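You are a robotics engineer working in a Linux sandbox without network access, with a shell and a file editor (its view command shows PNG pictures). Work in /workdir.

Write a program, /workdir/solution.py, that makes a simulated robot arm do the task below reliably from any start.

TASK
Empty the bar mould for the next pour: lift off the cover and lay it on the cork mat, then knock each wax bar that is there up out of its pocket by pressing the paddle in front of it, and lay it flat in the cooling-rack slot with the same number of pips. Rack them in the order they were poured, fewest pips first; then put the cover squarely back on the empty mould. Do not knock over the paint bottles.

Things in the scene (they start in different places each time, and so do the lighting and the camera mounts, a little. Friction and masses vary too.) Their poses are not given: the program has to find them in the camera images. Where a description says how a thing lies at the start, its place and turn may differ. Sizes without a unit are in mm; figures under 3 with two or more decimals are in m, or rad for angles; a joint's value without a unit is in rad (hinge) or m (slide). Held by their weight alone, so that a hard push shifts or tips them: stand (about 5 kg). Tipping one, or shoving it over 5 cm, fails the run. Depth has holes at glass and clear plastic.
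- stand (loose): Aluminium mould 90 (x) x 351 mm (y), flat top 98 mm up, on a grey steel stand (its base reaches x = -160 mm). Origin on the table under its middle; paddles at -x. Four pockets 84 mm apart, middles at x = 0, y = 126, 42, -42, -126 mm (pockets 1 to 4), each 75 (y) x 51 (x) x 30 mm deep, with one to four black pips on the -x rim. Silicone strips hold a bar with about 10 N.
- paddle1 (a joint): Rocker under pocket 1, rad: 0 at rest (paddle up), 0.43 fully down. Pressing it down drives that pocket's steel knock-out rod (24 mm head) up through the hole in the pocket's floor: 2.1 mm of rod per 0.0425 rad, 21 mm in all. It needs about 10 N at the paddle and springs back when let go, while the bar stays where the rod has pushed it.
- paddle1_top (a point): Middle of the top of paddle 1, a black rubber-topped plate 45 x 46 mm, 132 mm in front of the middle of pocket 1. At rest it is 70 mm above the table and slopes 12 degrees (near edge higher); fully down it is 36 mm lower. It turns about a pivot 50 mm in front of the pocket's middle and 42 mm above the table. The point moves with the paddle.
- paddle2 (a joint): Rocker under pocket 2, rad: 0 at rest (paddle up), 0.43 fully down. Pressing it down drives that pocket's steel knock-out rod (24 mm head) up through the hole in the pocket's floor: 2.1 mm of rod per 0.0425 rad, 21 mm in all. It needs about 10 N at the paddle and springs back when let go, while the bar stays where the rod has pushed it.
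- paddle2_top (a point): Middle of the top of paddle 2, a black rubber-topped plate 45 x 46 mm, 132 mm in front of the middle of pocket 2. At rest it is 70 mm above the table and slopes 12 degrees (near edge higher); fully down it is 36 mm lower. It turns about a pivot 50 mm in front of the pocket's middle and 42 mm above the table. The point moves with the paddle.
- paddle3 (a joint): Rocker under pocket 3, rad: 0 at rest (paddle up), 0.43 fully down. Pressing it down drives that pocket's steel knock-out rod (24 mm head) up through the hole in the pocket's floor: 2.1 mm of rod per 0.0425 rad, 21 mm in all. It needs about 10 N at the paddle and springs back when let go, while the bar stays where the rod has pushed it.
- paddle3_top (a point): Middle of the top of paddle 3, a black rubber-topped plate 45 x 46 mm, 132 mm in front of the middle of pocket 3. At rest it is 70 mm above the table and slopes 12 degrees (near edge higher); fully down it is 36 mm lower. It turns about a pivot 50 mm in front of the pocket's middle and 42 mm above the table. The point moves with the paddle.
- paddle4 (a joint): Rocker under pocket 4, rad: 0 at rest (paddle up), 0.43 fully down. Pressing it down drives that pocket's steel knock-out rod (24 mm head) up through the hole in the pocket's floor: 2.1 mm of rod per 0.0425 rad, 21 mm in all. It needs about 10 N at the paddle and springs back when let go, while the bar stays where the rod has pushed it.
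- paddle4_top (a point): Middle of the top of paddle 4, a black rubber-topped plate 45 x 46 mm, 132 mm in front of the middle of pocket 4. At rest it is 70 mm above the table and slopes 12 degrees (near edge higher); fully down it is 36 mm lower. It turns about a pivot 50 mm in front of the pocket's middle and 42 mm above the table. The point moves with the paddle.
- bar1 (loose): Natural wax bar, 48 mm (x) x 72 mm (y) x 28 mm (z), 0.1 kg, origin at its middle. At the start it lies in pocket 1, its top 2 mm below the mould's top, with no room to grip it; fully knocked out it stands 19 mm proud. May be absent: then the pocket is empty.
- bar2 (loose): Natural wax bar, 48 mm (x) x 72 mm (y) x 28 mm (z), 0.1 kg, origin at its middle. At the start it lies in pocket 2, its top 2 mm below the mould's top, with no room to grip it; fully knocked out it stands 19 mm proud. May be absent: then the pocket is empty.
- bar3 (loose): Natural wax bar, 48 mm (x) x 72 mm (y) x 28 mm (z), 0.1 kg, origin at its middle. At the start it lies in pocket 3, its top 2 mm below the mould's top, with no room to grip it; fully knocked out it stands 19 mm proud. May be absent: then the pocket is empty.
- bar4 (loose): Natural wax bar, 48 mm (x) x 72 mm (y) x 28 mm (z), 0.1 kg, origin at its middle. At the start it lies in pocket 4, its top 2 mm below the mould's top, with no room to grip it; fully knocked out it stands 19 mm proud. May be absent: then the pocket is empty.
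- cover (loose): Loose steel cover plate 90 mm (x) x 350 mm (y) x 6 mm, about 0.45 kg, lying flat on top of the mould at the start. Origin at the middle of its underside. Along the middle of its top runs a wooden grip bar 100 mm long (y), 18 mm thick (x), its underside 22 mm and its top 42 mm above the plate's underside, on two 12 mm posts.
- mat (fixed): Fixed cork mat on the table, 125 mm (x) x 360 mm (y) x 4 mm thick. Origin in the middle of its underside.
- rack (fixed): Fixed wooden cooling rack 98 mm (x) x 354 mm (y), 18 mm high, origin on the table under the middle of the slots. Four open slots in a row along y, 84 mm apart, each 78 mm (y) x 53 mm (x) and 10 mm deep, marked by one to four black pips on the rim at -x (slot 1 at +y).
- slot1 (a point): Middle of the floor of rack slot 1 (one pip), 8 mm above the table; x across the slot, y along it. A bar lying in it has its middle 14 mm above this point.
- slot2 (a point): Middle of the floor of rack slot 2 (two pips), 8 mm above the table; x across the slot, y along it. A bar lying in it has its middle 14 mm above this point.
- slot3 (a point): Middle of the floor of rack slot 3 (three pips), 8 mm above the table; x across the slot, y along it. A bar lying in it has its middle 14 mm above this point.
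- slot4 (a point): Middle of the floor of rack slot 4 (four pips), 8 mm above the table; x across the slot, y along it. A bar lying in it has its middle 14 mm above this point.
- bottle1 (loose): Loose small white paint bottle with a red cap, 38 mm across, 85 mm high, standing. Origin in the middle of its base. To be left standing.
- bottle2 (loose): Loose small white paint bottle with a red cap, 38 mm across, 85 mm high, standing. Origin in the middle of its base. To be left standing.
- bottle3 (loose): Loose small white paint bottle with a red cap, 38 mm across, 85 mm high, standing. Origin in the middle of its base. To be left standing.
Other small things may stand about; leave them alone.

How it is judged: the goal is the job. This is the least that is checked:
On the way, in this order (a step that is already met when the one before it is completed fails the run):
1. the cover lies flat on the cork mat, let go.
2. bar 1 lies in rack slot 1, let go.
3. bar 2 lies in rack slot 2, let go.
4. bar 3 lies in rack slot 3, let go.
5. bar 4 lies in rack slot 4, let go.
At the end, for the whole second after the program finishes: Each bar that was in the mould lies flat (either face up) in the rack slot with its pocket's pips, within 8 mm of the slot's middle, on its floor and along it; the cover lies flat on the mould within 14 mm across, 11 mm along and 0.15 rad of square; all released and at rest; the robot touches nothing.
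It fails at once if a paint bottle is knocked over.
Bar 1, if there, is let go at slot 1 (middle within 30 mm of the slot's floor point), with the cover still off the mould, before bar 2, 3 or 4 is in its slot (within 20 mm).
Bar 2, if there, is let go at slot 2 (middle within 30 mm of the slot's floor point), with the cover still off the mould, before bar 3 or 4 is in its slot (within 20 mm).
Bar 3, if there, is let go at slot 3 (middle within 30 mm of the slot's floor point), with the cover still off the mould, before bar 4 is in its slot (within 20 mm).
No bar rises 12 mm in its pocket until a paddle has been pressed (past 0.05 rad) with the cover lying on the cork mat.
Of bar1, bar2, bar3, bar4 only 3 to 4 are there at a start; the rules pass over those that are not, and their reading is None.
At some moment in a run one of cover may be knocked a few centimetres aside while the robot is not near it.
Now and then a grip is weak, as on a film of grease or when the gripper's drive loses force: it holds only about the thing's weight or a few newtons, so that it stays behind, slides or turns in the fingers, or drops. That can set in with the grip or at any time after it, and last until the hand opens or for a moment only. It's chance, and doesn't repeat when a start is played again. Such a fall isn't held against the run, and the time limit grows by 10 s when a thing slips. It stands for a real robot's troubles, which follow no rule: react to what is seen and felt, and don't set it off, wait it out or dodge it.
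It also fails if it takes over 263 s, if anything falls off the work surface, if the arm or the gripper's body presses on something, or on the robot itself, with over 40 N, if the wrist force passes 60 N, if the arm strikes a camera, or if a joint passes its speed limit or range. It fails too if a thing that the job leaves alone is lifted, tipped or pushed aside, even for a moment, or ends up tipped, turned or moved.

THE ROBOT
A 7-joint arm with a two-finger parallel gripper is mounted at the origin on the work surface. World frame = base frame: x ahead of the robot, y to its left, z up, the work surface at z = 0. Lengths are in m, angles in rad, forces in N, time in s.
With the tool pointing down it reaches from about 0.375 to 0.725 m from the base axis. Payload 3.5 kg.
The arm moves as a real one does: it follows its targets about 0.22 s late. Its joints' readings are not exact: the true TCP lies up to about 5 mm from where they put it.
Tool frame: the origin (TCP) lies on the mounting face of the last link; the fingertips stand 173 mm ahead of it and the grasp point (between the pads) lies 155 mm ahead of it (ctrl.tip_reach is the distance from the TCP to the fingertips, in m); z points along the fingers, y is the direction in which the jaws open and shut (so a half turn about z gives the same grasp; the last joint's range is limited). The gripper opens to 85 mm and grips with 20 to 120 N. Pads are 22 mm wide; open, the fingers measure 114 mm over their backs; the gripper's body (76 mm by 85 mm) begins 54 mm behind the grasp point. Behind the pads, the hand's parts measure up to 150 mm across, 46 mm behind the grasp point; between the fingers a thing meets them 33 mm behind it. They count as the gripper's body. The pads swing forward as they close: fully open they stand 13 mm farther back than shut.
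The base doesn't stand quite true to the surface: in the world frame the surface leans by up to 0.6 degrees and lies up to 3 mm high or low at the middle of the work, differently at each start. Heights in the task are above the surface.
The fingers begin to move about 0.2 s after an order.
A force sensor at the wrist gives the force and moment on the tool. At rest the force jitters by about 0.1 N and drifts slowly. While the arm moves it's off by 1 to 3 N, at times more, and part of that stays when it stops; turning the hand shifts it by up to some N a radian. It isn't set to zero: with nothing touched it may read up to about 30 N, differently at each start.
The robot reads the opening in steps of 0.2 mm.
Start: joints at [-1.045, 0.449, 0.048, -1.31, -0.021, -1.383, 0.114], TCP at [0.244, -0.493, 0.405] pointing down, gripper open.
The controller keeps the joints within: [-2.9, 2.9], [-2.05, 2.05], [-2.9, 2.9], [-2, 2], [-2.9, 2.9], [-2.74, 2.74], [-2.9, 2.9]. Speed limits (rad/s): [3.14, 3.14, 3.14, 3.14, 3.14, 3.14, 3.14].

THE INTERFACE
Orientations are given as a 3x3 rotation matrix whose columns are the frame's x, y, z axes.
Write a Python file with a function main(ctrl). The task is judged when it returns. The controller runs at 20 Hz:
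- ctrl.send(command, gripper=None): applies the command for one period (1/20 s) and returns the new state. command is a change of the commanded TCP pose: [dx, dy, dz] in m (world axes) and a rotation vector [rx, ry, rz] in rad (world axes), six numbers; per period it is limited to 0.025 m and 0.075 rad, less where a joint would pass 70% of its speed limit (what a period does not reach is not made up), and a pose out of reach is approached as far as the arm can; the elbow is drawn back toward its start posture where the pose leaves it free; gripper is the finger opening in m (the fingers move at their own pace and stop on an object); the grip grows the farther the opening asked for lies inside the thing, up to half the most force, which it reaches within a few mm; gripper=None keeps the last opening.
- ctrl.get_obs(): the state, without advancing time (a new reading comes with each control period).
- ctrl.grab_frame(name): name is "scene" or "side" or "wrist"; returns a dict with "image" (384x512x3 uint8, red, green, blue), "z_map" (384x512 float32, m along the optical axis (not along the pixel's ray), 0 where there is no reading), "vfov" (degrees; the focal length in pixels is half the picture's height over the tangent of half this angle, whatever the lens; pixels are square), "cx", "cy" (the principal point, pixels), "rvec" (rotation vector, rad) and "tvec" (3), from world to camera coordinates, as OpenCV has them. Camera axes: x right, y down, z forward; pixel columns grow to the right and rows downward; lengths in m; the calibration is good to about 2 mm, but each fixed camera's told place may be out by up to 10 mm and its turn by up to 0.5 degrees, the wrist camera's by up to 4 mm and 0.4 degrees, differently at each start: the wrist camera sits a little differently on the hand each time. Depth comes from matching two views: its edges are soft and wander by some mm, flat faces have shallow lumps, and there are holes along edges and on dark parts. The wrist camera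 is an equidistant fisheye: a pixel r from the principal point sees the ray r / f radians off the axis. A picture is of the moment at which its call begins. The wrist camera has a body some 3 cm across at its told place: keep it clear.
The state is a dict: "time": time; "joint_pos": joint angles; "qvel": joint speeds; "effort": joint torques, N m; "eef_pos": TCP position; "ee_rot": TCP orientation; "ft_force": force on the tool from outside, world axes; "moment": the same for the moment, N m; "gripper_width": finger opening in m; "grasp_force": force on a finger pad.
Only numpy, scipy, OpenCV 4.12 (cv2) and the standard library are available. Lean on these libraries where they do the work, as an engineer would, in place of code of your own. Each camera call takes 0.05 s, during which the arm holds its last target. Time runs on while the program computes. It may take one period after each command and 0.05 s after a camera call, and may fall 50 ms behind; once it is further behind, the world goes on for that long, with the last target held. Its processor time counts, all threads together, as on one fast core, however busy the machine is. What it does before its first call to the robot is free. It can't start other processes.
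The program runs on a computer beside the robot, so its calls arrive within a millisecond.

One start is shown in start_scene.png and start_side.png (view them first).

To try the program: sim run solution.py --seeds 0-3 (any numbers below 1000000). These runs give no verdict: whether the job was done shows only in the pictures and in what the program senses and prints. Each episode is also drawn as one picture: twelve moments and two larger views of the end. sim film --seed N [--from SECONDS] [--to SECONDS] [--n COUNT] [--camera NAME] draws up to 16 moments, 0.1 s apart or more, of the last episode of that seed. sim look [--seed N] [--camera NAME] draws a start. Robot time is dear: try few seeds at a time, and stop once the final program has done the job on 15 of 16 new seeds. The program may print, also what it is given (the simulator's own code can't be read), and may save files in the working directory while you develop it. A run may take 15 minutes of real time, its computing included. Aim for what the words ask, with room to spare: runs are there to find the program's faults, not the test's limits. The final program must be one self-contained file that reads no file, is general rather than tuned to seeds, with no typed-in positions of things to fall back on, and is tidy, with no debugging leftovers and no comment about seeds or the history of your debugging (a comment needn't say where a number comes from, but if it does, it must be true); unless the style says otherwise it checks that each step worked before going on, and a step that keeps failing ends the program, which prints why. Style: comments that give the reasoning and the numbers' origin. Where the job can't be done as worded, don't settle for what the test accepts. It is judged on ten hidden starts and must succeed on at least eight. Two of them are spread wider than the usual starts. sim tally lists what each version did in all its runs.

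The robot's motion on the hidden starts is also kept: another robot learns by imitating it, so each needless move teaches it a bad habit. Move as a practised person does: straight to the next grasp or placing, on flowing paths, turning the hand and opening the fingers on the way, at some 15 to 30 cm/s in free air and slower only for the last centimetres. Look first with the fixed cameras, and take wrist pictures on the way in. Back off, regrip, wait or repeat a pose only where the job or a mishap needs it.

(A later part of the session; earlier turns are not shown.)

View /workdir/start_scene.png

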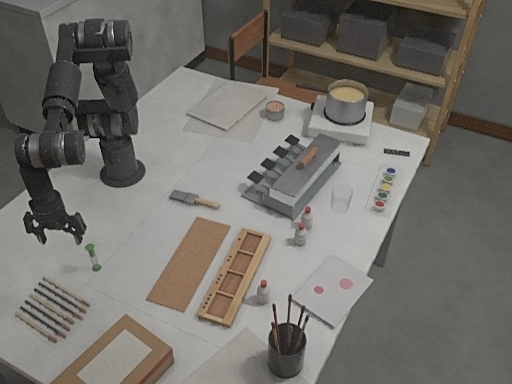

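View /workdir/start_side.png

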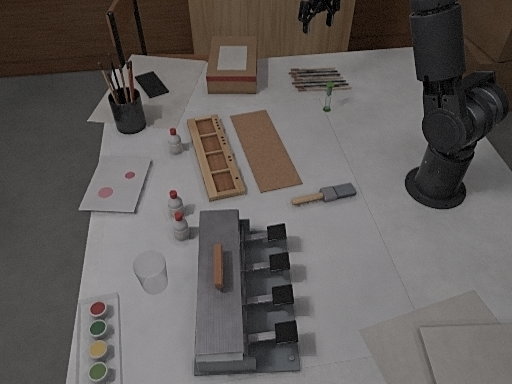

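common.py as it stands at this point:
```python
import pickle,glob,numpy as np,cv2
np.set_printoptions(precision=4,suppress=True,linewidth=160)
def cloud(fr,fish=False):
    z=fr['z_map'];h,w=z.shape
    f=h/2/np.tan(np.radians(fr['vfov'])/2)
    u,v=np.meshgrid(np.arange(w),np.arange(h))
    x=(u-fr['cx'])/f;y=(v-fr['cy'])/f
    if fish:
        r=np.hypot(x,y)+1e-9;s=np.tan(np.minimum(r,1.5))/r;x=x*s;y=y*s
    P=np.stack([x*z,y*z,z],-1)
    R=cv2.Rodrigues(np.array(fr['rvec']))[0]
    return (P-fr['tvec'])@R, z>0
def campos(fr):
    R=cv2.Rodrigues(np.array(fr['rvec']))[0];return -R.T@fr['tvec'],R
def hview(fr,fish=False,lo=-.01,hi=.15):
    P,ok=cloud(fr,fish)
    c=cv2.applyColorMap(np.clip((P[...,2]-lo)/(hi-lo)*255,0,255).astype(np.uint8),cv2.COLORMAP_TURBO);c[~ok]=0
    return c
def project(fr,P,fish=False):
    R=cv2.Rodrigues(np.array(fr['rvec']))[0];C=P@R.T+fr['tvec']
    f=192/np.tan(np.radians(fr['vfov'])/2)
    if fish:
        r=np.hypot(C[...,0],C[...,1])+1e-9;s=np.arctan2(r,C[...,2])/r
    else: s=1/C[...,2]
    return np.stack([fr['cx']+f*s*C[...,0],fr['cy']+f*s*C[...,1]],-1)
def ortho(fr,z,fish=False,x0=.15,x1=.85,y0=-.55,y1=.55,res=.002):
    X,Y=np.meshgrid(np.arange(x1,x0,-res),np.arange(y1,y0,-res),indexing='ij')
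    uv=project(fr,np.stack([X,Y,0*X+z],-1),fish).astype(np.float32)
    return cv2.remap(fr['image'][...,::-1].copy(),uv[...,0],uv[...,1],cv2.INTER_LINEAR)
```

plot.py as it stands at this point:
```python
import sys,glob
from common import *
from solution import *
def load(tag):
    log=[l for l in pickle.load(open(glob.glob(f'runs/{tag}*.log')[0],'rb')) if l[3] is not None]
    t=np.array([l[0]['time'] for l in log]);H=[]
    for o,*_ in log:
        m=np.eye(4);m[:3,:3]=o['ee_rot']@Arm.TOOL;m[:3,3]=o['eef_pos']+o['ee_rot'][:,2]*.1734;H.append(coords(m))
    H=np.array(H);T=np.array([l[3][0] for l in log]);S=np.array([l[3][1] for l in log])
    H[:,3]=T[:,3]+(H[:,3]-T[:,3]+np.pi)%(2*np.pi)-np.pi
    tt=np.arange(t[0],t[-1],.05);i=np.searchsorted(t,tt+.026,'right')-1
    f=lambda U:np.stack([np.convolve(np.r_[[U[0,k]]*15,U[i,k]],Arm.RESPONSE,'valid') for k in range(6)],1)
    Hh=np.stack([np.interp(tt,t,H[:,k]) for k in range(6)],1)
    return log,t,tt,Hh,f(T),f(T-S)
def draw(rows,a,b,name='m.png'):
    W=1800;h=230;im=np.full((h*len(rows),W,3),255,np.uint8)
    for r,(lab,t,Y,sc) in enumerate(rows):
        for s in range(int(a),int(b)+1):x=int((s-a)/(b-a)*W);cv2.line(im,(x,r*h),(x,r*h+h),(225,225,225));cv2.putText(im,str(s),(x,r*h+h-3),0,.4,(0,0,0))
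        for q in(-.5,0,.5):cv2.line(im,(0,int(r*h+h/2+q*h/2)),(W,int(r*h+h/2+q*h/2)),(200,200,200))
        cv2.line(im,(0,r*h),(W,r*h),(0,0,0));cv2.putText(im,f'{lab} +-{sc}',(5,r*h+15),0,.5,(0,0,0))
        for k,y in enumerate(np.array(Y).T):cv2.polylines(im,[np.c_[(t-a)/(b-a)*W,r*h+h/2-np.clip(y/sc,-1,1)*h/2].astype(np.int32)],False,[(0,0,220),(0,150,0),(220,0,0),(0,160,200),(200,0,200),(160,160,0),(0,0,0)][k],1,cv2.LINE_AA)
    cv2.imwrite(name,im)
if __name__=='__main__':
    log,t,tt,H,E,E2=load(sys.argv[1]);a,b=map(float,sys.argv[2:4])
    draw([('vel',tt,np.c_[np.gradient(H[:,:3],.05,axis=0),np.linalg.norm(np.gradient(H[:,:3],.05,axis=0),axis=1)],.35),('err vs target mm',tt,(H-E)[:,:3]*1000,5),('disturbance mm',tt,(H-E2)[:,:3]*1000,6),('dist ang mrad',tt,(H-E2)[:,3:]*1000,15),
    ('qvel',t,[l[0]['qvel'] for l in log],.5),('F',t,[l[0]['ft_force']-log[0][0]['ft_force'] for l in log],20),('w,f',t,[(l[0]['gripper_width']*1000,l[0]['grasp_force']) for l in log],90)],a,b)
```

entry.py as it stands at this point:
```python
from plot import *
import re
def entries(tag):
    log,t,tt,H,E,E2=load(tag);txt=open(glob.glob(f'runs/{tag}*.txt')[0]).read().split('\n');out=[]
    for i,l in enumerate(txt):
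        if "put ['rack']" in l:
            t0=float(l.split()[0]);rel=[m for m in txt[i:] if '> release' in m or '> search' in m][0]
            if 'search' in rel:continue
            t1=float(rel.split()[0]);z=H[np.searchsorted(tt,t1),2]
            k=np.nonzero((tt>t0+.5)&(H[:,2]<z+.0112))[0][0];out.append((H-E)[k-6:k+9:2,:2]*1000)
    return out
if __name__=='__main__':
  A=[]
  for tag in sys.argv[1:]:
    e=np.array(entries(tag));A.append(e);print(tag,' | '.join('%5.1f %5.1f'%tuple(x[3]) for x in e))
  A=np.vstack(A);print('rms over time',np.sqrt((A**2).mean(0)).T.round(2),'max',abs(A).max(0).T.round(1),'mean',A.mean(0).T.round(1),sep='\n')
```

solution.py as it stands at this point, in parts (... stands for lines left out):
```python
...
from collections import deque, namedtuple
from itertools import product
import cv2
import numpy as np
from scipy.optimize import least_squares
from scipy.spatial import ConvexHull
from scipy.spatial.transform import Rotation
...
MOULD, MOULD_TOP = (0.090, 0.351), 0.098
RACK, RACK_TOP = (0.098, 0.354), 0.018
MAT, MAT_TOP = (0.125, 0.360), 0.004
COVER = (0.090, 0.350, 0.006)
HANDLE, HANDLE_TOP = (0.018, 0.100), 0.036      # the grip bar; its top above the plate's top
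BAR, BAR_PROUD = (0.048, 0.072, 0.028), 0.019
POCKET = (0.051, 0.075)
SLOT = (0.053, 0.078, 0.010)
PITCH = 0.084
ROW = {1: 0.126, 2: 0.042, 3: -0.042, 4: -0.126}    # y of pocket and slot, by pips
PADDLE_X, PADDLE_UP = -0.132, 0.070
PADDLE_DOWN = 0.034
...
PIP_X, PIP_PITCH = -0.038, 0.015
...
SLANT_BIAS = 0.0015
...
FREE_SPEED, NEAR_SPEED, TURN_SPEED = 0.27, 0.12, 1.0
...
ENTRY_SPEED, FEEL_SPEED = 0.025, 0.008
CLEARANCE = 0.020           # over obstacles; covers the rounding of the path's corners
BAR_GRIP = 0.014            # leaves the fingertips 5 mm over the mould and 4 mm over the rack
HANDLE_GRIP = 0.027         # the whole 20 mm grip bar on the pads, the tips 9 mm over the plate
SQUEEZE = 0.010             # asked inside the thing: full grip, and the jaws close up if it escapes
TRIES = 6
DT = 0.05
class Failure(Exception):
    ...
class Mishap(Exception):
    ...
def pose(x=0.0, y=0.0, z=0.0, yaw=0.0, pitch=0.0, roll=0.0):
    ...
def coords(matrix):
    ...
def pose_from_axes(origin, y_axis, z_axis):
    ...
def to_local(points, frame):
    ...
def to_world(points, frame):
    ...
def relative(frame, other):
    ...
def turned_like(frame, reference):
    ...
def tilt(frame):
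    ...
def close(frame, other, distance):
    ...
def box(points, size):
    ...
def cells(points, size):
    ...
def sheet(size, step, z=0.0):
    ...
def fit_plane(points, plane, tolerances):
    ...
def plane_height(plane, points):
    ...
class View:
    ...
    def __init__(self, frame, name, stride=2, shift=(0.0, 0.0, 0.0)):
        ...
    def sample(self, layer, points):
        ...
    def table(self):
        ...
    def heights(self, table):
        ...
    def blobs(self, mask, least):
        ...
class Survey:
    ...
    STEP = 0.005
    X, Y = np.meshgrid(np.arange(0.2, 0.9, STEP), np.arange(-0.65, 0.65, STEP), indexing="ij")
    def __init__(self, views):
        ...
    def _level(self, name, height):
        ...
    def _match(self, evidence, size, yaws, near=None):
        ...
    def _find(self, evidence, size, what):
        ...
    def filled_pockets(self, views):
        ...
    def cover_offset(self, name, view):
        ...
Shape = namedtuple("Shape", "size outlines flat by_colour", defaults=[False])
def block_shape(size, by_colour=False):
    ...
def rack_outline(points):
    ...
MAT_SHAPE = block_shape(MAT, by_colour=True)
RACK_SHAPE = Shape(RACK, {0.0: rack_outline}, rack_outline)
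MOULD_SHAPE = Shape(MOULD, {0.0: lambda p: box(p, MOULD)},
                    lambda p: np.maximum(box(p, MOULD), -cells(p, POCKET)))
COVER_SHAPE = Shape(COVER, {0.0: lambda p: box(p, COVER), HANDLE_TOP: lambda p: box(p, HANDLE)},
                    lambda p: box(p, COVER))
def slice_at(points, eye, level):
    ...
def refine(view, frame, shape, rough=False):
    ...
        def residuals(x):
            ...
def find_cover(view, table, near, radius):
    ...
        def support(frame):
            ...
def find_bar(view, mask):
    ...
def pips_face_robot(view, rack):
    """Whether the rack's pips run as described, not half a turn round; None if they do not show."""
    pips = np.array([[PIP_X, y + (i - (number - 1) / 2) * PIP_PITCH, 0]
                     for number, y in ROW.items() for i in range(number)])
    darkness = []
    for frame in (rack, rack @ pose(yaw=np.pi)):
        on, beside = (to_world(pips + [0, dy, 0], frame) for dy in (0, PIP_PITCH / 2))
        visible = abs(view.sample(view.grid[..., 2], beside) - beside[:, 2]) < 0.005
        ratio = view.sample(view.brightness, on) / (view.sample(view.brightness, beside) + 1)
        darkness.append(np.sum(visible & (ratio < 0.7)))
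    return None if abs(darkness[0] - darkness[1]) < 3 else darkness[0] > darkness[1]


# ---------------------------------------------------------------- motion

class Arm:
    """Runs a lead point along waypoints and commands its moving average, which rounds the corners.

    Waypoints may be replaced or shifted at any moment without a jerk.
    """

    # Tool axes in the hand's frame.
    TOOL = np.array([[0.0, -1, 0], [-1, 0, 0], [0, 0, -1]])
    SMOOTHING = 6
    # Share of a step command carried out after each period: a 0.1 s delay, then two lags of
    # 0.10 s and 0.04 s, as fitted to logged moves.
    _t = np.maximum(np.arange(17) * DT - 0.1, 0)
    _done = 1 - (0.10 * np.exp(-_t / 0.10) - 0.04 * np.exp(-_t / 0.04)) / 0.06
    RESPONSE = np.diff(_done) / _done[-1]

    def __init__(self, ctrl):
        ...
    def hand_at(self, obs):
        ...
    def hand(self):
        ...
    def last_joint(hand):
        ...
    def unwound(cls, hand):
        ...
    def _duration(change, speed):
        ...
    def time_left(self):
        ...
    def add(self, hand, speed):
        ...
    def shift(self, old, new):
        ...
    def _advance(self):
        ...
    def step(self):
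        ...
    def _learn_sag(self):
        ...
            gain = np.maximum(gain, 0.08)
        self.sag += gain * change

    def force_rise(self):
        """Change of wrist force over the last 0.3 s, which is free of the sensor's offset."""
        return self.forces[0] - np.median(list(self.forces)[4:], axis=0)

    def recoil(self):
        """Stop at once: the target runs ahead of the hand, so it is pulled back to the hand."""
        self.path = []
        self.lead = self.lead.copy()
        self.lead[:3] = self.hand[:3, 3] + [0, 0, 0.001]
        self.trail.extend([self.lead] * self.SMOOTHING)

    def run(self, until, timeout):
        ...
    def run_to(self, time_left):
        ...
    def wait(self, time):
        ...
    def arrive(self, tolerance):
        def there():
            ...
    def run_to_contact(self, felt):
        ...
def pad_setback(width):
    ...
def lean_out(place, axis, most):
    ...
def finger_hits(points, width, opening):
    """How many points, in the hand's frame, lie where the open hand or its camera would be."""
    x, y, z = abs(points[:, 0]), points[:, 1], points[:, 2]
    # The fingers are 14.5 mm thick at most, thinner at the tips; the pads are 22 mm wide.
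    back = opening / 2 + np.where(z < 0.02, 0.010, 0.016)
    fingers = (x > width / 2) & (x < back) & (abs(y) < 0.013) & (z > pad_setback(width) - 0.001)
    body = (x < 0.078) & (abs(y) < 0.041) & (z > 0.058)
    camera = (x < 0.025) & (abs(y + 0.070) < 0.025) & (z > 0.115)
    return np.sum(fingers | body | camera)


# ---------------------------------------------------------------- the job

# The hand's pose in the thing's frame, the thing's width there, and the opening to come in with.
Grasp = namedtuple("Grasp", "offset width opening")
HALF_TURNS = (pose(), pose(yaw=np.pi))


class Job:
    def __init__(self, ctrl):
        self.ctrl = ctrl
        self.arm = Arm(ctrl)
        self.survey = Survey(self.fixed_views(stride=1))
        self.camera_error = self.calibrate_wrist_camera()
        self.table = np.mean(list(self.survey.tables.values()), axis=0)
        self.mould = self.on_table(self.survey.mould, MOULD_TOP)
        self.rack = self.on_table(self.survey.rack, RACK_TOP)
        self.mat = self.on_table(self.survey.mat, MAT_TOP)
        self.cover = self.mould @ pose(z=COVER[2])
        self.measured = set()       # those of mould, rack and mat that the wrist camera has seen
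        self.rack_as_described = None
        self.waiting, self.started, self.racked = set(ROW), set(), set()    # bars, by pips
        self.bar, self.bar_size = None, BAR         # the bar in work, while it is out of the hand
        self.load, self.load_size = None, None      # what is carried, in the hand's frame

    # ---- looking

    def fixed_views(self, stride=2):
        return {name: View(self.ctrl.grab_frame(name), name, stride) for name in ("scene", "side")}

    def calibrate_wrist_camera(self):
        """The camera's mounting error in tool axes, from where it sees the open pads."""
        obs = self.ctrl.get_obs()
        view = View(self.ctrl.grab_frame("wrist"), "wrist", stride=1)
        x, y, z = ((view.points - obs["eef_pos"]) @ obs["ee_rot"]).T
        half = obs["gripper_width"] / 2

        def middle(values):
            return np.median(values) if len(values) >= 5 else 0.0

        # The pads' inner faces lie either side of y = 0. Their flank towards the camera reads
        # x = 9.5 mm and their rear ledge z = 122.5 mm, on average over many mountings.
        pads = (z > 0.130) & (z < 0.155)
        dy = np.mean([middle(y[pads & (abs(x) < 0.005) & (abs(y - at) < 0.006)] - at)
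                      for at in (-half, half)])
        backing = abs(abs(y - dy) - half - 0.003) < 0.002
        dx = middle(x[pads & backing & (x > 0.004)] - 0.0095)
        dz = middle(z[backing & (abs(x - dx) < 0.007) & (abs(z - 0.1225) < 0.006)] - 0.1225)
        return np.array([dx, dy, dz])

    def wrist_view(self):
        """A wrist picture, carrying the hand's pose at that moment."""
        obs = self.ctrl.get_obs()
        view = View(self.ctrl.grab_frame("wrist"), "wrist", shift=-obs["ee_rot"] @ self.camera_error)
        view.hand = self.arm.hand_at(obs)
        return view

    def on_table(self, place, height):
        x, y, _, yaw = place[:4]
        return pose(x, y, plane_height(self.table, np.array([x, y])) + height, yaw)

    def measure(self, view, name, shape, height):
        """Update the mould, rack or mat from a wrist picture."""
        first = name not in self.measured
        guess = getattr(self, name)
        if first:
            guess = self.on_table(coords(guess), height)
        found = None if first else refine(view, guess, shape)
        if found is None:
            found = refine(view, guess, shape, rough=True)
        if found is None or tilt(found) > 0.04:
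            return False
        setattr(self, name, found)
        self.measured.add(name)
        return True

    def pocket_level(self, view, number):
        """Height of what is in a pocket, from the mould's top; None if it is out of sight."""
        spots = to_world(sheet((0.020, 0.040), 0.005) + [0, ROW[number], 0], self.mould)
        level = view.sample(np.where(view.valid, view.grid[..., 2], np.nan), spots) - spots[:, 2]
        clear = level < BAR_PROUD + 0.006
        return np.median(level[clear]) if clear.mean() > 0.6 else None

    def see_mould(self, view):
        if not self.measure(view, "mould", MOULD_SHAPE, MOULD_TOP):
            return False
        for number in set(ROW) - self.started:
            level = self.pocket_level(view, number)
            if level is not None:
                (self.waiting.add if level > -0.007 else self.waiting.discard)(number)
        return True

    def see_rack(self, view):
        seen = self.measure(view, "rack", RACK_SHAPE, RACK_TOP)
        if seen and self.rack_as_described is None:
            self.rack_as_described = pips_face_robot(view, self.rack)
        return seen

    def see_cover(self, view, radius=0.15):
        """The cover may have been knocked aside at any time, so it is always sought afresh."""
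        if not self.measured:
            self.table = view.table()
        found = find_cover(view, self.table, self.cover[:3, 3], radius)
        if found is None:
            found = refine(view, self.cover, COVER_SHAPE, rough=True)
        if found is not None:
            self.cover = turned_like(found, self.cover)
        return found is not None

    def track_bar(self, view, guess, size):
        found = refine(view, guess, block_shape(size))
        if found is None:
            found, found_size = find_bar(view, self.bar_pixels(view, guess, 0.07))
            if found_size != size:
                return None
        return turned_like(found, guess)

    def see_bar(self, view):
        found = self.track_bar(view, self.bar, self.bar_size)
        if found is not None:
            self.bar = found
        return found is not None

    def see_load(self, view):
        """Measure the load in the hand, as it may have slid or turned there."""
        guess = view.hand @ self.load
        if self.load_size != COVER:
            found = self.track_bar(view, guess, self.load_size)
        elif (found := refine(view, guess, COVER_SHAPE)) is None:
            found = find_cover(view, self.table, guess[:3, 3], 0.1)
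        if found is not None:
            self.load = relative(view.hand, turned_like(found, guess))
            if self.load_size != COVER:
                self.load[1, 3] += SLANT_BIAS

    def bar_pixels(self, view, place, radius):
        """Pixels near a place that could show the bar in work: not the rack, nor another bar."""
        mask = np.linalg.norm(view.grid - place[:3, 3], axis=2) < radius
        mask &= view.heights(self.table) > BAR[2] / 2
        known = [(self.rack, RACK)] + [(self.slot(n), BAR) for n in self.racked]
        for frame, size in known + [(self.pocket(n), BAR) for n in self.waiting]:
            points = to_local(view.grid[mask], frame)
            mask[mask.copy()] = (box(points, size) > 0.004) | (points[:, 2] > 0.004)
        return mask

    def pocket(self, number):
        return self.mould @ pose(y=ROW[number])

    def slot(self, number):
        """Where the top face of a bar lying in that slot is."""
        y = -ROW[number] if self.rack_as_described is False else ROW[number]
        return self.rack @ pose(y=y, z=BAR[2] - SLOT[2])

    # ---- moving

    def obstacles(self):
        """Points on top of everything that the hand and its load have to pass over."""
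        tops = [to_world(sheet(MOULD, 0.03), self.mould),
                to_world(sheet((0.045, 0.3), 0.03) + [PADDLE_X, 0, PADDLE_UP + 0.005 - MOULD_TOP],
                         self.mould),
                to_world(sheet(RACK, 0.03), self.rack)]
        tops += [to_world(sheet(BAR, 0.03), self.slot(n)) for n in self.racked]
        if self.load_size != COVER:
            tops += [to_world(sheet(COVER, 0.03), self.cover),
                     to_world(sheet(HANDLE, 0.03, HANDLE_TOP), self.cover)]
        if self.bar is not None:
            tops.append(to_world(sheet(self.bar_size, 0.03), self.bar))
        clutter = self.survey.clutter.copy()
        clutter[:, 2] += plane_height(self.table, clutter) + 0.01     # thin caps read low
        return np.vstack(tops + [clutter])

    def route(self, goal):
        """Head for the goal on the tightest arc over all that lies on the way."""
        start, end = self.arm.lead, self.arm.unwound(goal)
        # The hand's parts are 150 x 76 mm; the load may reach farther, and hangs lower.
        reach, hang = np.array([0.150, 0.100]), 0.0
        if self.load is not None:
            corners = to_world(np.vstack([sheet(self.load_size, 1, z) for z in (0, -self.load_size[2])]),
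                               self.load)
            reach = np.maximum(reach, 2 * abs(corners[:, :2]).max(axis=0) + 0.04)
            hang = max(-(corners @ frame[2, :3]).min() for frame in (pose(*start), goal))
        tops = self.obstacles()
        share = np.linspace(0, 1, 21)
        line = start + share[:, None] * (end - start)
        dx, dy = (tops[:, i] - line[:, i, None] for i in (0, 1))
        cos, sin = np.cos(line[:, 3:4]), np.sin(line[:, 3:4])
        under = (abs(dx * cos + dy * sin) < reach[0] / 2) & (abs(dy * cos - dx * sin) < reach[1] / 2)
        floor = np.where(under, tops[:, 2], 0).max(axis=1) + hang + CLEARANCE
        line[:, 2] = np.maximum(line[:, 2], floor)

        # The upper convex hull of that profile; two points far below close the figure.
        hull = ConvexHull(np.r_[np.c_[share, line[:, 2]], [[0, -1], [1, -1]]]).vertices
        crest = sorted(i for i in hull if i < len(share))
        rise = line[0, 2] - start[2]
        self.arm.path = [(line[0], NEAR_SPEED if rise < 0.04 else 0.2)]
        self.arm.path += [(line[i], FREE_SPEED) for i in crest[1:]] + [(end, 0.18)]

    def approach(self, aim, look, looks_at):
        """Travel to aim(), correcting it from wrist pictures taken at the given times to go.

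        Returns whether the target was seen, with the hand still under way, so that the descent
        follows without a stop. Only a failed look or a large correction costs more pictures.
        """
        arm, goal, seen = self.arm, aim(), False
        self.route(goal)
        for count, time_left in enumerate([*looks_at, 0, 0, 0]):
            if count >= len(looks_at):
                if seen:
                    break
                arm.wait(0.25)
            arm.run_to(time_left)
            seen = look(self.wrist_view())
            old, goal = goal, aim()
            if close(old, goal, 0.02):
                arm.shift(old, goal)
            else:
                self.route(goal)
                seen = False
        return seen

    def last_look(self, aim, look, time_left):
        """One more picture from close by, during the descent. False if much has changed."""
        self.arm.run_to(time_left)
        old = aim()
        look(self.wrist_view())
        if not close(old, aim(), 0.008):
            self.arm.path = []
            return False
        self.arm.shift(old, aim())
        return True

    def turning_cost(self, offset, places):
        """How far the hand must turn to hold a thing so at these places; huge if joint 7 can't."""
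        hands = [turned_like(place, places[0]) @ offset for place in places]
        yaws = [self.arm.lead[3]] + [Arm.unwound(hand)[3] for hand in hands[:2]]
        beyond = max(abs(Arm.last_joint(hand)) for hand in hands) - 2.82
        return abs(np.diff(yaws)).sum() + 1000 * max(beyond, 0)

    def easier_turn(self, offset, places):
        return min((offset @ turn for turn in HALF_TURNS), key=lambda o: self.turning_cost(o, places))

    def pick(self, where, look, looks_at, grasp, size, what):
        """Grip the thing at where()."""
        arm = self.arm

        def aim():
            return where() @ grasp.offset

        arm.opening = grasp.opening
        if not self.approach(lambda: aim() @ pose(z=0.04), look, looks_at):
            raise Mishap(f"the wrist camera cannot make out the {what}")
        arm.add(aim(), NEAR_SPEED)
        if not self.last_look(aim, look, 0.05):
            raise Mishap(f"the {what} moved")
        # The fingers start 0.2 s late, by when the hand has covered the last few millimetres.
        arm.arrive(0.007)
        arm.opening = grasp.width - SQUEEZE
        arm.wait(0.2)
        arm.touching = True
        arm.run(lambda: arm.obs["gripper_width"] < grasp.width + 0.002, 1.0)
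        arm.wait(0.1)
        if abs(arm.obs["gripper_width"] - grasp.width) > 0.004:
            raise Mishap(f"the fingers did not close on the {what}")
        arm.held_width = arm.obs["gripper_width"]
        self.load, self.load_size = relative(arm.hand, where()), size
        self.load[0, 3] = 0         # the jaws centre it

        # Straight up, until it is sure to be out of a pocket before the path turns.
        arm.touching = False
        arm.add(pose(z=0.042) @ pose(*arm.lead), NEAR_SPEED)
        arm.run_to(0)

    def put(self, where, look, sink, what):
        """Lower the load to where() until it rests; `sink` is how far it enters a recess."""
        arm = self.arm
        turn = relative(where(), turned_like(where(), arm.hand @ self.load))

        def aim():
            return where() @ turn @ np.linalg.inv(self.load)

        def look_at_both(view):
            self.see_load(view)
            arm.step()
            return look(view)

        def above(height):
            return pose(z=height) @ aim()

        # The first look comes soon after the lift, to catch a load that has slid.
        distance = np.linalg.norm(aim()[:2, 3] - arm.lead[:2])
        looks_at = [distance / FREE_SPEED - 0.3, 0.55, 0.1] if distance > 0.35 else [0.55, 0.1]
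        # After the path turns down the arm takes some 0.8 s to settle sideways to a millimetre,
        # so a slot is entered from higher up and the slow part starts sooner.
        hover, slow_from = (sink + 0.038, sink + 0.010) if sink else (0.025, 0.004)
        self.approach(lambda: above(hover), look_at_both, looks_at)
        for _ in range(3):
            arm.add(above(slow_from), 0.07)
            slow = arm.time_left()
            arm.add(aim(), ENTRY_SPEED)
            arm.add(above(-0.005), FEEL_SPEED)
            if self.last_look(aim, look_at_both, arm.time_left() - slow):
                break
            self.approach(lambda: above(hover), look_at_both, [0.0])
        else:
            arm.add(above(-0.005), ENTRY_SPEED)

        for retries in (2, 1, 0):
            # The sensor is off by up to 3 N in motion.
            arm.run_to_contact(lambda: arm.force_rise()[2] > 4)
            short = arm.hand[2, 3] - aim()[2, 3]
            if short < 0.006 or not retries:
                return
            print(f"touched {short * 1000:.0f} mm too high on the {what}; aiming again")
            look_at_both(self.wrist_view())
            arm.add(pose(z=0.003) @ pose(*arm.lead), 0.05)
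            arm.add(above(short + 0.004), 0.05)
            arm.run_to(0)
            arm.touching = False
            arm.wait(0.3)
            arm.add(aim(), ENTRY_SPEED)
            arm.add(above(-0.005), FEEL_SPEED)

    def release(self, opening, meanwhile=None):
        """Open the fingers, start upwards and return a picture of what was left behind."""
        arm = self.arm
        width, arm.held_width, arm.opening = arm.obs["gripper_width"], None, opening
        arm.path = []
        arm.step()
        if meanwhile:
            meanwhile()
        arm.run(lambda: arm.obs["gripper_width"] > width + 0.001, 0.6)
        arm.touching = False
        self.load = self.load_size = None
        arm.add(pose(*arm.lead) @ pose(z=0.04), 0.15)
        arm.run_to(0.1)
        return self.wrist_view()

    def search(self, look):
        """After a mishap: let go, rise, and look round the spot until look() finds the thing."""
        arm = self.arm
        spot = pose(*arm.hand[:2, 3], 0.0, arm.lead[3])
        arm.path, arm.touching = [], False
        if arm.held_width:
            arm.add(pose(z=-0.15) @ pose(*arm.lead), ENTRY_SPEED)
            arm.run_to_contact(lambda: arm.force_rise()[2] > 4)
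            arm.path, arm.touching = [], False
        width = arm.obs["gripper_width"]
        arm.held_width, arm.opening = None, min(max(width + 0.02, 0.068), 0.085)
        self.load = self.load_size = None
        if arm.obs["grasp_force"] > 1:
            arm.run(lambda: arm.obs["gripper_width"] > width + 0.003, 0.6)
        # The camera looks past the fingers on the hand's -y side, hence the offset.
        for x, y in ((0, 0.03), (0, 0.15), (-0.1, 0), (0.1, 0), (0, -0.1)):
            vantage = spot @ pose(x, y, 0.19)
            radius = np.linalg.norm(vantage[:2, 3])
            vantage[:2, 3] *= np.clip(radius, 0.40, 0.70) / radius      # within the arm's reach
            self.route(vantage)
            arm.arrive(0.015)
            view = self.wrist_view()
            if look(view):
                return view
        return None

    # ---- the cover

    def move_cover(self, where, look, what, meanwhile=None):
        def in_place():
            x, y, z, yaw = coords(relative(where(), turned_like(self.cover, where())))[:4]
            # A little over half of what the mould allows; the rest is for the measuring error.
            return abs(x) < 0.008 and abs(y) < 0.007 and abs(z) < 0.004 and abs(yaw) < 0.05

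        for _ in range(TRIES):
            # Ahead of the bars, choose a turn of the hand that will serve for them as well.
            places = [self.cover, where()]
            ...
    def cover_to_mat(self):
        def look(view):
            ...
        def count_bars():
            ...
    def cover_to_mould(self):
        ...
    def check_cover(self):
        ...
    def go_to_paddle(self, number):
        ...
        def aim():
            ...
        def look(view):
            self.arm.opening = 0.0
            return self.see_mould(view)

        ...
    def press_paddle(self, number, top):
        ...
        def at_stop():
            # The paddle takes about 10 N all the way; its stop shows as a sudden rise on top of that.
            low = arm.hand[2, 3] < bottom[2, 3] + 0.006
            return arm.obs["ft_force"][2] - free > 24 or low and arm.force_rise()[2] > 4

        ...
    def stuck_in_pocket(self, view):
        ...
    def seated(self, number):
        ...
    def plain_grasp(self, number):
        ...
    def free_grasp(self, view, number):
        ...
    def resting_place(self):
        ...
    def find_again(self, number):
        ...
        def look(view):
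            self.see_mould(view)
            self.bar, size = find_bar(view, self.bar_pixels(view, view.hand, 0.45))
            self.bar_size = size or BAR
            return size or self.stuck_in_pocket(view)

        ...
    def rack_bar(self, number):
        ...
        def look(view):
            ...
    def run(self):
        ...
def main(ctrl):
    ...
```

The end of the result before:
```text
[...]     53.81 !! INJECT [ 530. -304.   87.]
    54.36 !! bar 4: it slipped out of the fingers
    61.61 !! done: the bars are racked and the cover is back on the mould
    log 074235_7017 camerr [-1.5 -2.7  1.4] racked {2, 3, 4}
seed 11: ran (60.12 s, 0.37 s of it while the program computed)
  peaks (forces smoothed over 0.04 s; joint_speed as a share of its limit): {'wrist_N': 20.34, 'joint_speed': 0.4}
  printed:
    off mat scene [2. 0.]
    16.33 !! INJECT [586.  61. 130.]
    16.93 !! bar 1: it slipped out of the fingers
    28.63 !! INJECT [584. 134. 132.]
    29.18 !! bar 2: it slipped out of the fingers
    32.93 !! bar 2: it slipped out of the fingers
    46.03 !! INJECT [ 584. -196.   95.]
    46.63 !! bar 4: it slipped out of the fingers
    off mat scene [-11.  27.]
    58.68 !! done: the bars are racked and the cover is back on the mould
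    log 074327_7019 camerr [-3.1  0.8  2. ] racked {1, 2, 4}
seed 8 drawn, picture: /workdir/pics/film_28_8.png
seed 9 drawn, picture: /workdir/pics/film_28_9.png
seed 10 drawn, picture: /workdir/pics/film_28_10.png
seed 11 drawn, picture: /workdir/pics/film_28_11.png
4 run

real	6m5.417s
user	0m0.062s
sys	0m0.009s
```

```bash
cd /workdir; cat > slips.py <<'E'
import sys,glob
from common import *
for tag in sys.argv[1:]:
    log=pickle.load(open(glob.glob(f'runs/{tag}*.log')[0],'rb'));txt=open(glob.glob(f'runs/{tag}*.txt')[0]).read().split('\n')
    t=np.array([l[0]['time'] for l in log]);inj=[float(l.split()[0]) for l in txt if 'INJECT' in l]
    for l in txt:
        if 'slipped' in l:
            t0=float(l.split()[0])
            if any(0<t0-a<.8 for a in inj):continue
            k=np.searchsorted(t,t0-.01);s=log[k-18:k+1]
            print(tag,l,'\n  w',*['%.1f'%(x[0]['gripper_width']*1000) for x in s],'\n  f',*['%4.0f'%x[0]['grasp_force'] for x in s],'\n  z',*['%4.0f'%(x[0]['eef_pos'][2]*1000-173.4) for x in s])
E
python3 slips.py 074356 074324 074235 074327 073647; awk '$1>24 && $1<46' runs/074324*.txt | cut -c1-120;  awk '$1>27 && $1<50' runs/074235*.txt | cut -c1-120; python3 entry.py 074356 074324 074235 074327 073647
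```

View /workdir/pics/film_28_9.png

```text
074356 27.96 !! bar 2: it slipped out of the fingers 
  w 68.1 68.1 68.1 62.2 55.0 47.5 46.6 46.6 46.6 46.6 46.6 47.7 47.9 48.0 48.0 48.0 48.0 43.9 38.3 
  f    0    0    0    0    0   13   63   63   63   63   63   14    4    3    2    2    1    0    0 
  z  102  101  101  100  100  100  100  100  100  100  100  100  101  102  105  109  114  119  124
074324 12.26 !! bar 1: it slipped out of the fingers 
  w 68.1 68.1 68.1 68.1 62.2 55.0 47.5 46.6 46.6 46.6 46.6 46.6 46.6 46.9 47.1 47.1 47.1 47.1 40.4 
  f    0    0    0    0    0    0   15   62   62   62   62   62   62   46   40   36   29   15    0 
  z  103  102  101  100  100  100   99   99   99   99   99   99   99  100  101  104  108  113  119
074235 31.46 !! bar 3: it slipped out of the fingers 
  w 85.1 85.1 85.1 85.1 79.5 72.8 70.4 70.4 70.4 70.4 70.4 71.7 71.7 71.9 71.9 71.9 71.9 67.1 62.3 
  f    0    0    0    0    0    0   74   74   74   73   73   18   10    8    8    6    3    0    0 
  z   31   30   29   28   28   28   28   28   28   28   28   28   29   30   32   37   42   47   53
074235 41.56 !! bar 3: it slipped out of the fingers 
  w 68.1 68.1 68.1 68.1 62.2 55.0 47.5 46.6 46.6 46.6 46.6 47.4 47.9 47.9 47.9 47.9 47.9 47.9 38.2 
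  f    0    0    0    0    0    0   15   65   64   65   64   29    7    5    5    4    3    2    0 
  z   28   26   25   24   23   23   23   23   23   23   23   23   23   24   25   28   33   38   49
074327 32.93 !! bar 2: it slipped out of the fingers 
  w 58.0 58.0 58.0 58.0 52.2 46.6 46.6 46.6 46.6 46.6 47.7 48.0 48.0 48.0 48.0 48.0 48.0 44.4 38.5 
  f    0    0    0    0    0   64   66   66   65   67   13    3    2    2    1    1    1    0    0 
  z   13   12   11   10   10   10   10   10   10    9    9    9    9   12   15   19   24   29   35
073647 29.97 !! bar 2: it slipped out of the fingers 
  w 68.1 68.1 68.1 62.2 55.0 47.5 46.6 46.6 46.6 46.6 46.6 47.7 47.9 47.9 47.9 47.9 47.9 44.4 38.5 
  f    0    0    0    0    0   16   65   66   66   66   65   10    3    3    2    2    1    0    0 
  z  115  114  113  113  112  112  112  112  112  112  112  112  112  113  116  121  126  131  136
24.51 !! INJECT [624.  -9. 135.]
24.61   see_load pic31 load None [-0.2  1.9 17.6  9.4  4.4  0.9] hand [620.  18. 134.]
24.71   measure pic31 rack False [586.9 273.1  19.5  18.8   3.7  -0.9] hand [620.  18. 134.]
25.06 !! bar 3: it slipped out of the fingers
25.06 > find_again [3]
25.06 > search []
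25.91   measure pic32 mould True [ 639.7 -142.   106.4   82.2    2.2  -37.3] hand [602. 164. 179.]
25.91 > pick ['bar']
29.36   see_bar pic33 bar True [ 567.2   59.9   30.2 1576.1    2.9   -0.9] hand [569.  77. 116.]
29.76   see_bar pic34 bar True [ 567.    59.6   29.9 1576.1    1.5   -2.1] hand [568.  73.  57.]
30.96 > put ['cover']
32.51   see_load pic35 load None [   -0.6    15.8    23.  -1553.6     1.5     0.2] hand [492. 247. 100.]
32.61   see_cover pic35 cover True [425.7 260.6  12.1  65.6  -1.    3.1] hand [492. 247. 100.]
32.96   see_load pic36 load None [   -0.6    15.7    23.  -1548.5     3.1    -1.4] hand [452. 338.  83.]
33.06   see_cover pic36 cover False [425.7 260.6  12.1  65.6  -1.    3.1] hand [452. 338.  83.]
33.31   see_load pic37 load None [   -0.4    15.6    23.  -1554.7     2.1    -0.3] hand [434. 380.  57.]
33.41   see_cover pic37 cover True [424.4 264.6  11.7  61.6   0.    2.4] hand [434. 380.  57.]
33.71   see_load pic38 load None [   -0.2    15.9    23.  -1558.1     1.5     0. ] hand [433. 382.  40.]
33.81   see_cover pic38 cover True [424.6 264.2  11.7  64.3   4.6   2.3] hand [433. 382.  40.]
34.26 > release []
34.71 > find_again [3]
34.71 > search []
35.71   measure pic40 mould False [ 639.7 -142.   106.4   82.2    2.2  -37.3] hand [407. 383. 178.]
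35.71 > pick ['bar']
37.21   see_bar pic41 bar True [418.8 383.9  40.   61.2  -3.1   4.8] hand [415. 384.  97.]
37.56   see_bar pic42 bar True [419.  383.7  39.8  54.9   3.2   3.1] hand [418. 385.  67.]
38.76 > put ['rack']
39.11   see_load pic43 load None [-0.2  2.2 18.5 13.5  1.7 -0.1] hand [431. 374.  63.]
39.21   measure pic43 rack True [584.7 273.1  19.6  12.7   4.5  -1.3] hand [431. 374.  63.]
39.56   see_load pic44 load None [-0.3  2.3 18.5 15.4 -1.2  0.1] hand [509. 303.  77.]
39.66   measure pic44 rack True [586.1 272.7  19.7  17.1   3.4  -1.9] hand [509. 303.  77.]
40.06   see_load pic45 load None [-0.2  2.3 18.4 13.9 -0.8  0.9] hand [584. 232.  62.]
40.16   measure pic45 rack True [588.1 273.4  19.5  15.3   3.2  -2.6] hand [584. 232.  62.]
41.31 > release []
41.76   see_bar pic46 bar True [588.6 229.8  37.3  10.3   1.6   0.6] hand [588. 229.  18.]
41.76 > go_to_paddle [4]
43.21   measure pic47 mould True [ 642.  -147.3  101.    98.6    2.6   -5.7] hand [552. -40. 125.]
43.71   measure pic48 mould True [ 641.9 -145.8  100.8   99.8    4.4   -8.3] hand [ 535. -182.  122.]
43.71 > press_paddle [4]
45.16 > rack_bar [4]
45.16 > pick ['bar']
45.86   see_bar pic49 bar True [ 654.8 -272.7  118.8   98.5   -5.    -8.9] hand [ 555. -283.  127.]
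27.01   see_load pic33 load None [-0.   0.7 13.1 11.1 -1.8 -0.3] hand [561. -66. 130.]
27.11   measure pic33 rack True [ 507.3 -241.    20.8  121.2   -5.     4.6] hand [561. -66. 130.]
27.36 !! bar 3: it slipped out of the fingers
27.36 > find_again [3]
27.36 > search []
28.26   measure pic34 mould False [ 605.2  164.8  104.  -138.8    0.3   10.5] hand [ 540. -134.  179.]
28.26 > pick ['bar']
29.71   see_bar pic35 bar True [ 599.2 -113.2   51.5   -3.2    9.3    8.9] hand [ 584. -117.  107.]
30.11   see_bar pic36 bar True [ 599.4 -114.    51.4    0.4   28.6    6.5] hand [ 596. -114.   71.]
31.26 > put ['cover']
31.46 !! bar 3: it slipped out of the fingers
31.46 > find_again [3]
31.46 > search []
32.21   measure pic37 mould True [ 605.9  161.7  104.  -132.6    5.3    9.1] hand [ 572. -115.  180.]
32.21 > pick ['bar']
32.61   see_bar pic38 bar True [  597.2  -113.3    51.8 -3124.9   -18.2   -10.6] hand [ 576. -114.  166.]
33.01   see_bar pic39 bar True [  598.   -113.7    51.4 -3136.6   -40.3    -6.3] hand [ 596. -113.   78.]
34.11 > put ['cover']
34.86   see_load pic40 load None [  -0.1    1.5   22.7 1571.3   12.4   -0.1] hand [ 568. -146.  101.]
34.96   see_cover pic40 cover False [ 360.1 -253.9   13.7  121.7   -5.2    2.4] hand [ 568. -146.  101.]
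35.31   see_load pic41 load None [   0.     1.5   22.7 1574.3   19.4   -4.1] hand [ 489. -233.  101.]
35.41   see_cover pic41 cover True [ 362.8 -252.4   13.8  123.     5.8    5.6] hand [ 489. -233.  101.]
35.76   see_load pic42 load None [   0.1    1.1   22.7 1581.4   15.1   -3.6] hand [ 409. -323.   99.]
35.86   see_cover pic42 cover True [ 361.9 -254.7   14.4  121.6    0.9    3.5] hand [ 409. -323.   99.]
36.16   see_load pic43 load None [  -0.     1.6   22.7 1573.4   18.5   -2.5] hand [ 366. -371.   74.]
36.26   see_cover pic43 cover True [ 361.6 -255.    14.7  115.8    1.4    3.5] hand [ 366. -371.   74.]
36.76 > release []
37.21 > find_again [3]
37.21 > search []
38.31   measure pic45 mould False [ 605.9  161.7  104.  -132.6    5.3    9.1] hand [ 336. -380.  176.]
38.31 > pick ['bar']
39.81   see_bar pic46 bar True [ 377.3 -375.    41.7  120.4    4.    -1. ] hand [ 365. -376.   98.]
40.21   see_bar pic47 bar True [ 377.5 -375.    41.5  119.7    5.7   -2.9] hand [ 375. -375.   64.]
41.36 > put ['rack']
41.46   see_load pic48 load None [   -0.      0.8     3.8 -3134.6     0.     -4.5] hand [ 378. -376.   38.]
41.56 !! bar 3: it slipped out of the fingers
41.56 > find_again [3]
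41.56 > search []
42.41   measure pic49 mould False [ 605.9  161.7  104.  -132.6    5.3    9.1] hand [ 387. -401.  180.]
42.41 > pick ['bar']
42.81   see_bar pic50 bar True [ 377.  -375.5   41.9  120.5    2.6   -0.3] hand [ 380. -401.  166.]
43.21   see_bar pic51 bar True [ 377.2 -375.5   41.7  121.6    8.6   -4.7] hand [ 377. -381.   77.]
44.46 > put ['rack']
44.56   see_load pic52 load None [   -0.1     0.7    17.8 -3139.     -2.6     3.7] hand [ 376. -376.   43.]
44.66   measure pic52 rack True [ 504.  -246.    20.7  111.9    6.5   -1.1] hand [ 376. -376.   43.]
45.01   see_load pic53 load None [    0.1     0.6    17.8 -3136.     -3.      2. ] hand [ 423. -346.   79.]
45.11   measure pic53 rack True [ 504.3 -246.3   21.1  120.     6.4    0.5] hand [ 423. -346.   79.]
45.51   see_load pic54 load None [   0.1    0.7   17.7 3135.6   -2.9    2.5] hand [ 505. -290.   65.]
45.61   measure pic54 rack True [ 505.9 -245.7   21.3  119.     5.5   -0.9] hand [ 505. -290.   65.]
46.71 > release []
47.16   see_bar pic55 bar True [ 510.6 -285.6   39.1  125.1    4.7   -2. ] hand [ 509. -286.   21.]
47.16 > go_to_paddle [4]
48.01   measure pic56 mould False [ 605.9  161.7  104.  -132.6    5.3    9.1] hand [ 496. -173.   92.]
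48.51   measure pic57 mould True [ 604.5  162.4  102.2 -132.8    9.4    3.4] hand [476. -42. 120.]
48.51 > press_paddle [4]
49.91 > rack_bar [4]
49.91 > pick ['bar']
074356  -0.2   0.6 |  -0.2   0.1 |  -0.3   0.1
074324  -0.4  -0.3 |  -0.2  -1.4
074235   0.2   1.5 |  -0.5  -0.2
074327  -0.1   1.0 |  -0.8   0.6 |   0.5  -0.4
073647  -0.3  -0.5 |  -0.7  -0.6 |   0.2  -0.4 |   0.2  -0.0
rms over time
[[1.27 0.81 0.52 0.39 0.51 0.47 0.37 0.36]
 [0.96 0.74 0.65 0.71 0.71 0.54 0.37 0.48]]
max
[[2.5 1.4 1.  0.8 1.2 1.1 0.7 0.7]
 [1.5 1.3 1.4 1.5 1.8 1.3 1.1 1.5]]
mean
[[ 0.4  0.  -0.2 -0.2 -0.1 -0.1 -0.2 -0.2]
 [ 0.3  0.2  0.1  0.  -0.1 -0.1 -0.1 -0.1]]
```

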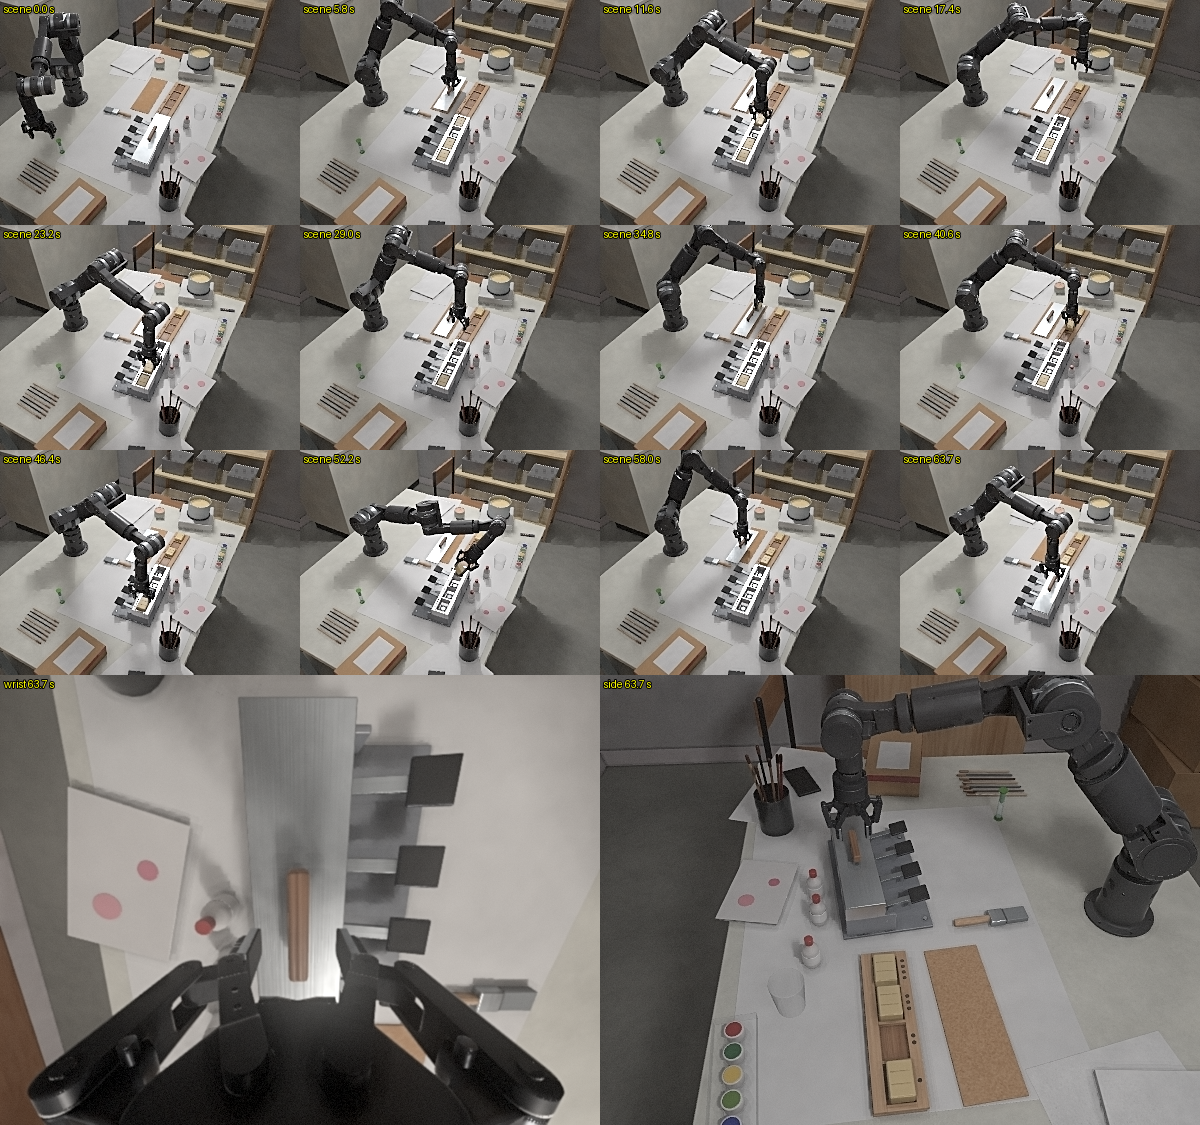

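```bash
cd /workdir; python3 - <<'E'
s=open('solution.py').read()
def rep(a,b):
    global s
    assert s.count(a)==1,a
    s=s.replace(a,b)
rep('''        arm.add(pose(z=0.042) @ pose(*arm.lead), NEAR_SPEED)
        arm.run_to(0)
''','''        firm = arm.obs["grasp_force"]
        arm.add(pose(z=0.042) @ pose(*arm.lead), NEAR_SPEED)
        arm.run(lambda: not arm.path or arm.obs["grasp_force"] < firm / 2, 1.0)
        if arm.path:
            arm.recoil()
            arm.held_width = None
            raise Mishap("the grip gave way as the lift began")
''')
rep('''        arm.add(aim(), NEAR_SPEED)
        if not self.last_look''','''        self.over_pick = aim() @ pose(z=0.04)
        arm.add(aim(), NEAR_SPEED)
        if not self.last_look''')
rep('''in the hand's frame

    # ---- looking''','''in the hand's frame
        self.over_pick = self.arm.hand              # the hand's pose just above the latest grasp

    # ---- looking''')
a=s.index('    def search');b=s.index('    # ---- the cover')
s=s[:a]+'''    def search(self, look):
        """After a mishap: let go, rise, and look round the spot until look() finds the thing."""
        arm = self.arm
        arm.path, arm.touching = [], False
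        # The camera looks past the fingers on the hand's -y side, hence the first offset.
        spot = pose(*arm.hand[:2, 3], 0.19, arm.lead[3])
        vantages = [spot @ pose(x, y) for x, y in ((0, 0.03), (0, 0.15), (-0.1, 0), (0.1, 0), (0, -0.1))]
        for vantage in vantages:
            radius = np.linalg.norm(vantage[:2, 3])
            vantage[:2, 3] *= np.clip(radius, 0.40, 0.70) / radius      # within the arm's reach
        if close(arm.hand, self.over_pick, 0.045):
            vantages.insert(0, self.over_pick)      # most likely it has just stayed behind

        if arm.held_width:
            arm.add(pose(z=-0.15) @ pose(*arm.lead), ENTRY_SPEED)
            arm.run_to_contact(arm.landed)
            arm.path, arm.touching = [], False
        width = arm.obs["gripper_width"]
        arm.held_width, arm.opening = None, min(max(width + 0.02, 0.068), 0.085)
        self.load = self.load_size = None
        if arm.obs["grasp_force"] > 0.5:
            arm.run(lambda: arm.obs["gripper_width"] > width + 0.003, 0.6)
        for vantage in vantages:
            self.route(vantage)
            arm.arrive(0.015)
            arm.run(lambda: arm.obs["gripper_width"] > 0.045, 0.5)      # out of the picture's middle
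            view = self.wrist_view()
            if look(view):
                return view
        return None

'''+s[b:]
rep('''            # The sensor is off by up to 3 N in motion.
            arm.run_to_contact(lambda: arm.force_rise()[2] > 4)
''','''            arm.run_to_contact(arm.landed)
''')
rep("low and arm.force_rise()[2] > 4","low and arm.landed()")
rep('''    def recoil(self):''','''    def landed(self):
        """The sensor is off by up to 3 N in motion; more than that upwards is contact."""
        return self.force_rise()[2] > 4

    def recoil(self):''')
rep('''            self.see_mould(view)
            self.bar, size''','''            self.bar, size''')
rep('''        self.route(goal)
        for count''','''        self.route(goal)
        looks_at = [t for t in looks_at[:-1] if t < arm.time_left()] + looks_at[-1:]
        for count''')
rep("        if found is None or tilt(found) > 0.04:\n","""        # All three lie flat, on a surface that leans 0.01 rad at most: more is a poor glimpse.
        if found is None or tilt(found) > 0.03:
""")
open('solution.py','w').write(s)
E
(cat solution.py dev_tail.py inj.py; echo "_COVER=True;_WHEN=(.6,2.0)") > dev_drop.py; time sim run dev_drop.py --seeds 12-15
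```

```text
seed 12: ran (68.48 s, 0.47 s of it while the program computed)
  peaks (forces smoothed over 0.04 s; joint_speed as a share of its limit): {'wrist_N': 22.36, 'joint_speed': 0.32}
  printed:
    4.85 !! INJECT [557. -69. 144.]
    5.40 !! cover: it slipped out of the fingers
    off mat side [23. 33.]
    13.15 !! the cover has been knocked aside; laying it on the mat again
    off mat side [ 1. -3.]
    60.20 !! INJECT [495.  30. 131.]
    60.75 !! cover: it slipped out of the fingers
    67.05 !! done: the bars are racked and the cover is back on the mould
    log 074850_1339 camerr [ 1.5 -0.5 -2. ] racked {1, 2, 3, 4}
seed 13: ran (55.53 s, 0.33 s of it while the program computed)
  peaks (forces smoothed over 0.04 s; joint_speed as a share of its limit): {'wrist_N': 13.6, 'joint_speed': 0.35}
  printed:
    3.37 !! cover: the grip gave way as the lift began
    6.62 !! INJECT [ 550. -137.  149.]
    7.17 !! cover: it slipped out of the fingers
    off mat side [2. 1.]
    27.87 !! bar 2: the grip gave way as the lift began
    off mat side [ 3. -6.]
    46.62 !! INJECT [405. 225.  74.]
    47.17 !! cover: it slipped out of the fingers
    54.12 !! done: the bars are racked and the cover is back on the mould
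    log 074816_1340 camerr [ 0.4  1.7 -1.5] racked {1, 2, 3}
seed 14: ran (55.39 s, 0.54 s of it while the program computed)
  peaks (forces smoothed over 0.04 s; joint_speed as a share of its limit): {'wrist_N': 10.75, 'joint_speed': 0.26}
  printed:
    3.62 !! cover: the grip gave way as the lift began
    7.72 !! INJECT [499. 104. 141.]
    8.27 !! cover: it slipped out of the fingers
    off mat side [-2.  4.]
    37.52 !! bar 3: the grip gave way as the lift began
    off mat side [ 12. -43.]
    46.52 !! INJECT [487. 159.  85.]
    47.07 !! cover: it slipped out of the fingers
    53.92 !! done: the bars are racked and the cover is back on the mould
    log 074809_1341 camerr [-1.2  0.8 -0.7] racked {1, 2, 3}
seed 15: ran (66.78 s, 0.33 s of it while the program computed)
  peaks (forces smoothed over 0.04 s; joint_speed as a share of its limit): {'wrist_N': 21.56, 'joint_speed': 0.64}
  printed:
    5.36 !! INJECT [549. 113. 153.]
    5.91 !! cover: it slipped out of the fingers
    off mat scene [ 1. 20.]
    38.81 !! bar 3: the grip gave way as the lift began
    off mat scene [-73.   8.]
    57.91 !! INJECT [ 309. -223.   82.]
    58.46 !! cover: it slipped out of the fingers
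    65.41 !! done: the bars are racked and the cover is back on the mould
    log 075007_1343 camerr [ 1.2 -3.8 -2.6] racked {1, 2, 3, 4}
seed 12 drawn, picture: /workdir/pics/film_32_12.png
seed 13 drawn, picture: /workdir/pics/film_32_13.png
seed 14 drawn, picture: /workdir/pics/film_32_14.png
seed 15 drawn, picture: /workdir/pics/film_32_15.png
4 run

real	5m14.843s
user	0m0.049s
sys	0m0.009s
```

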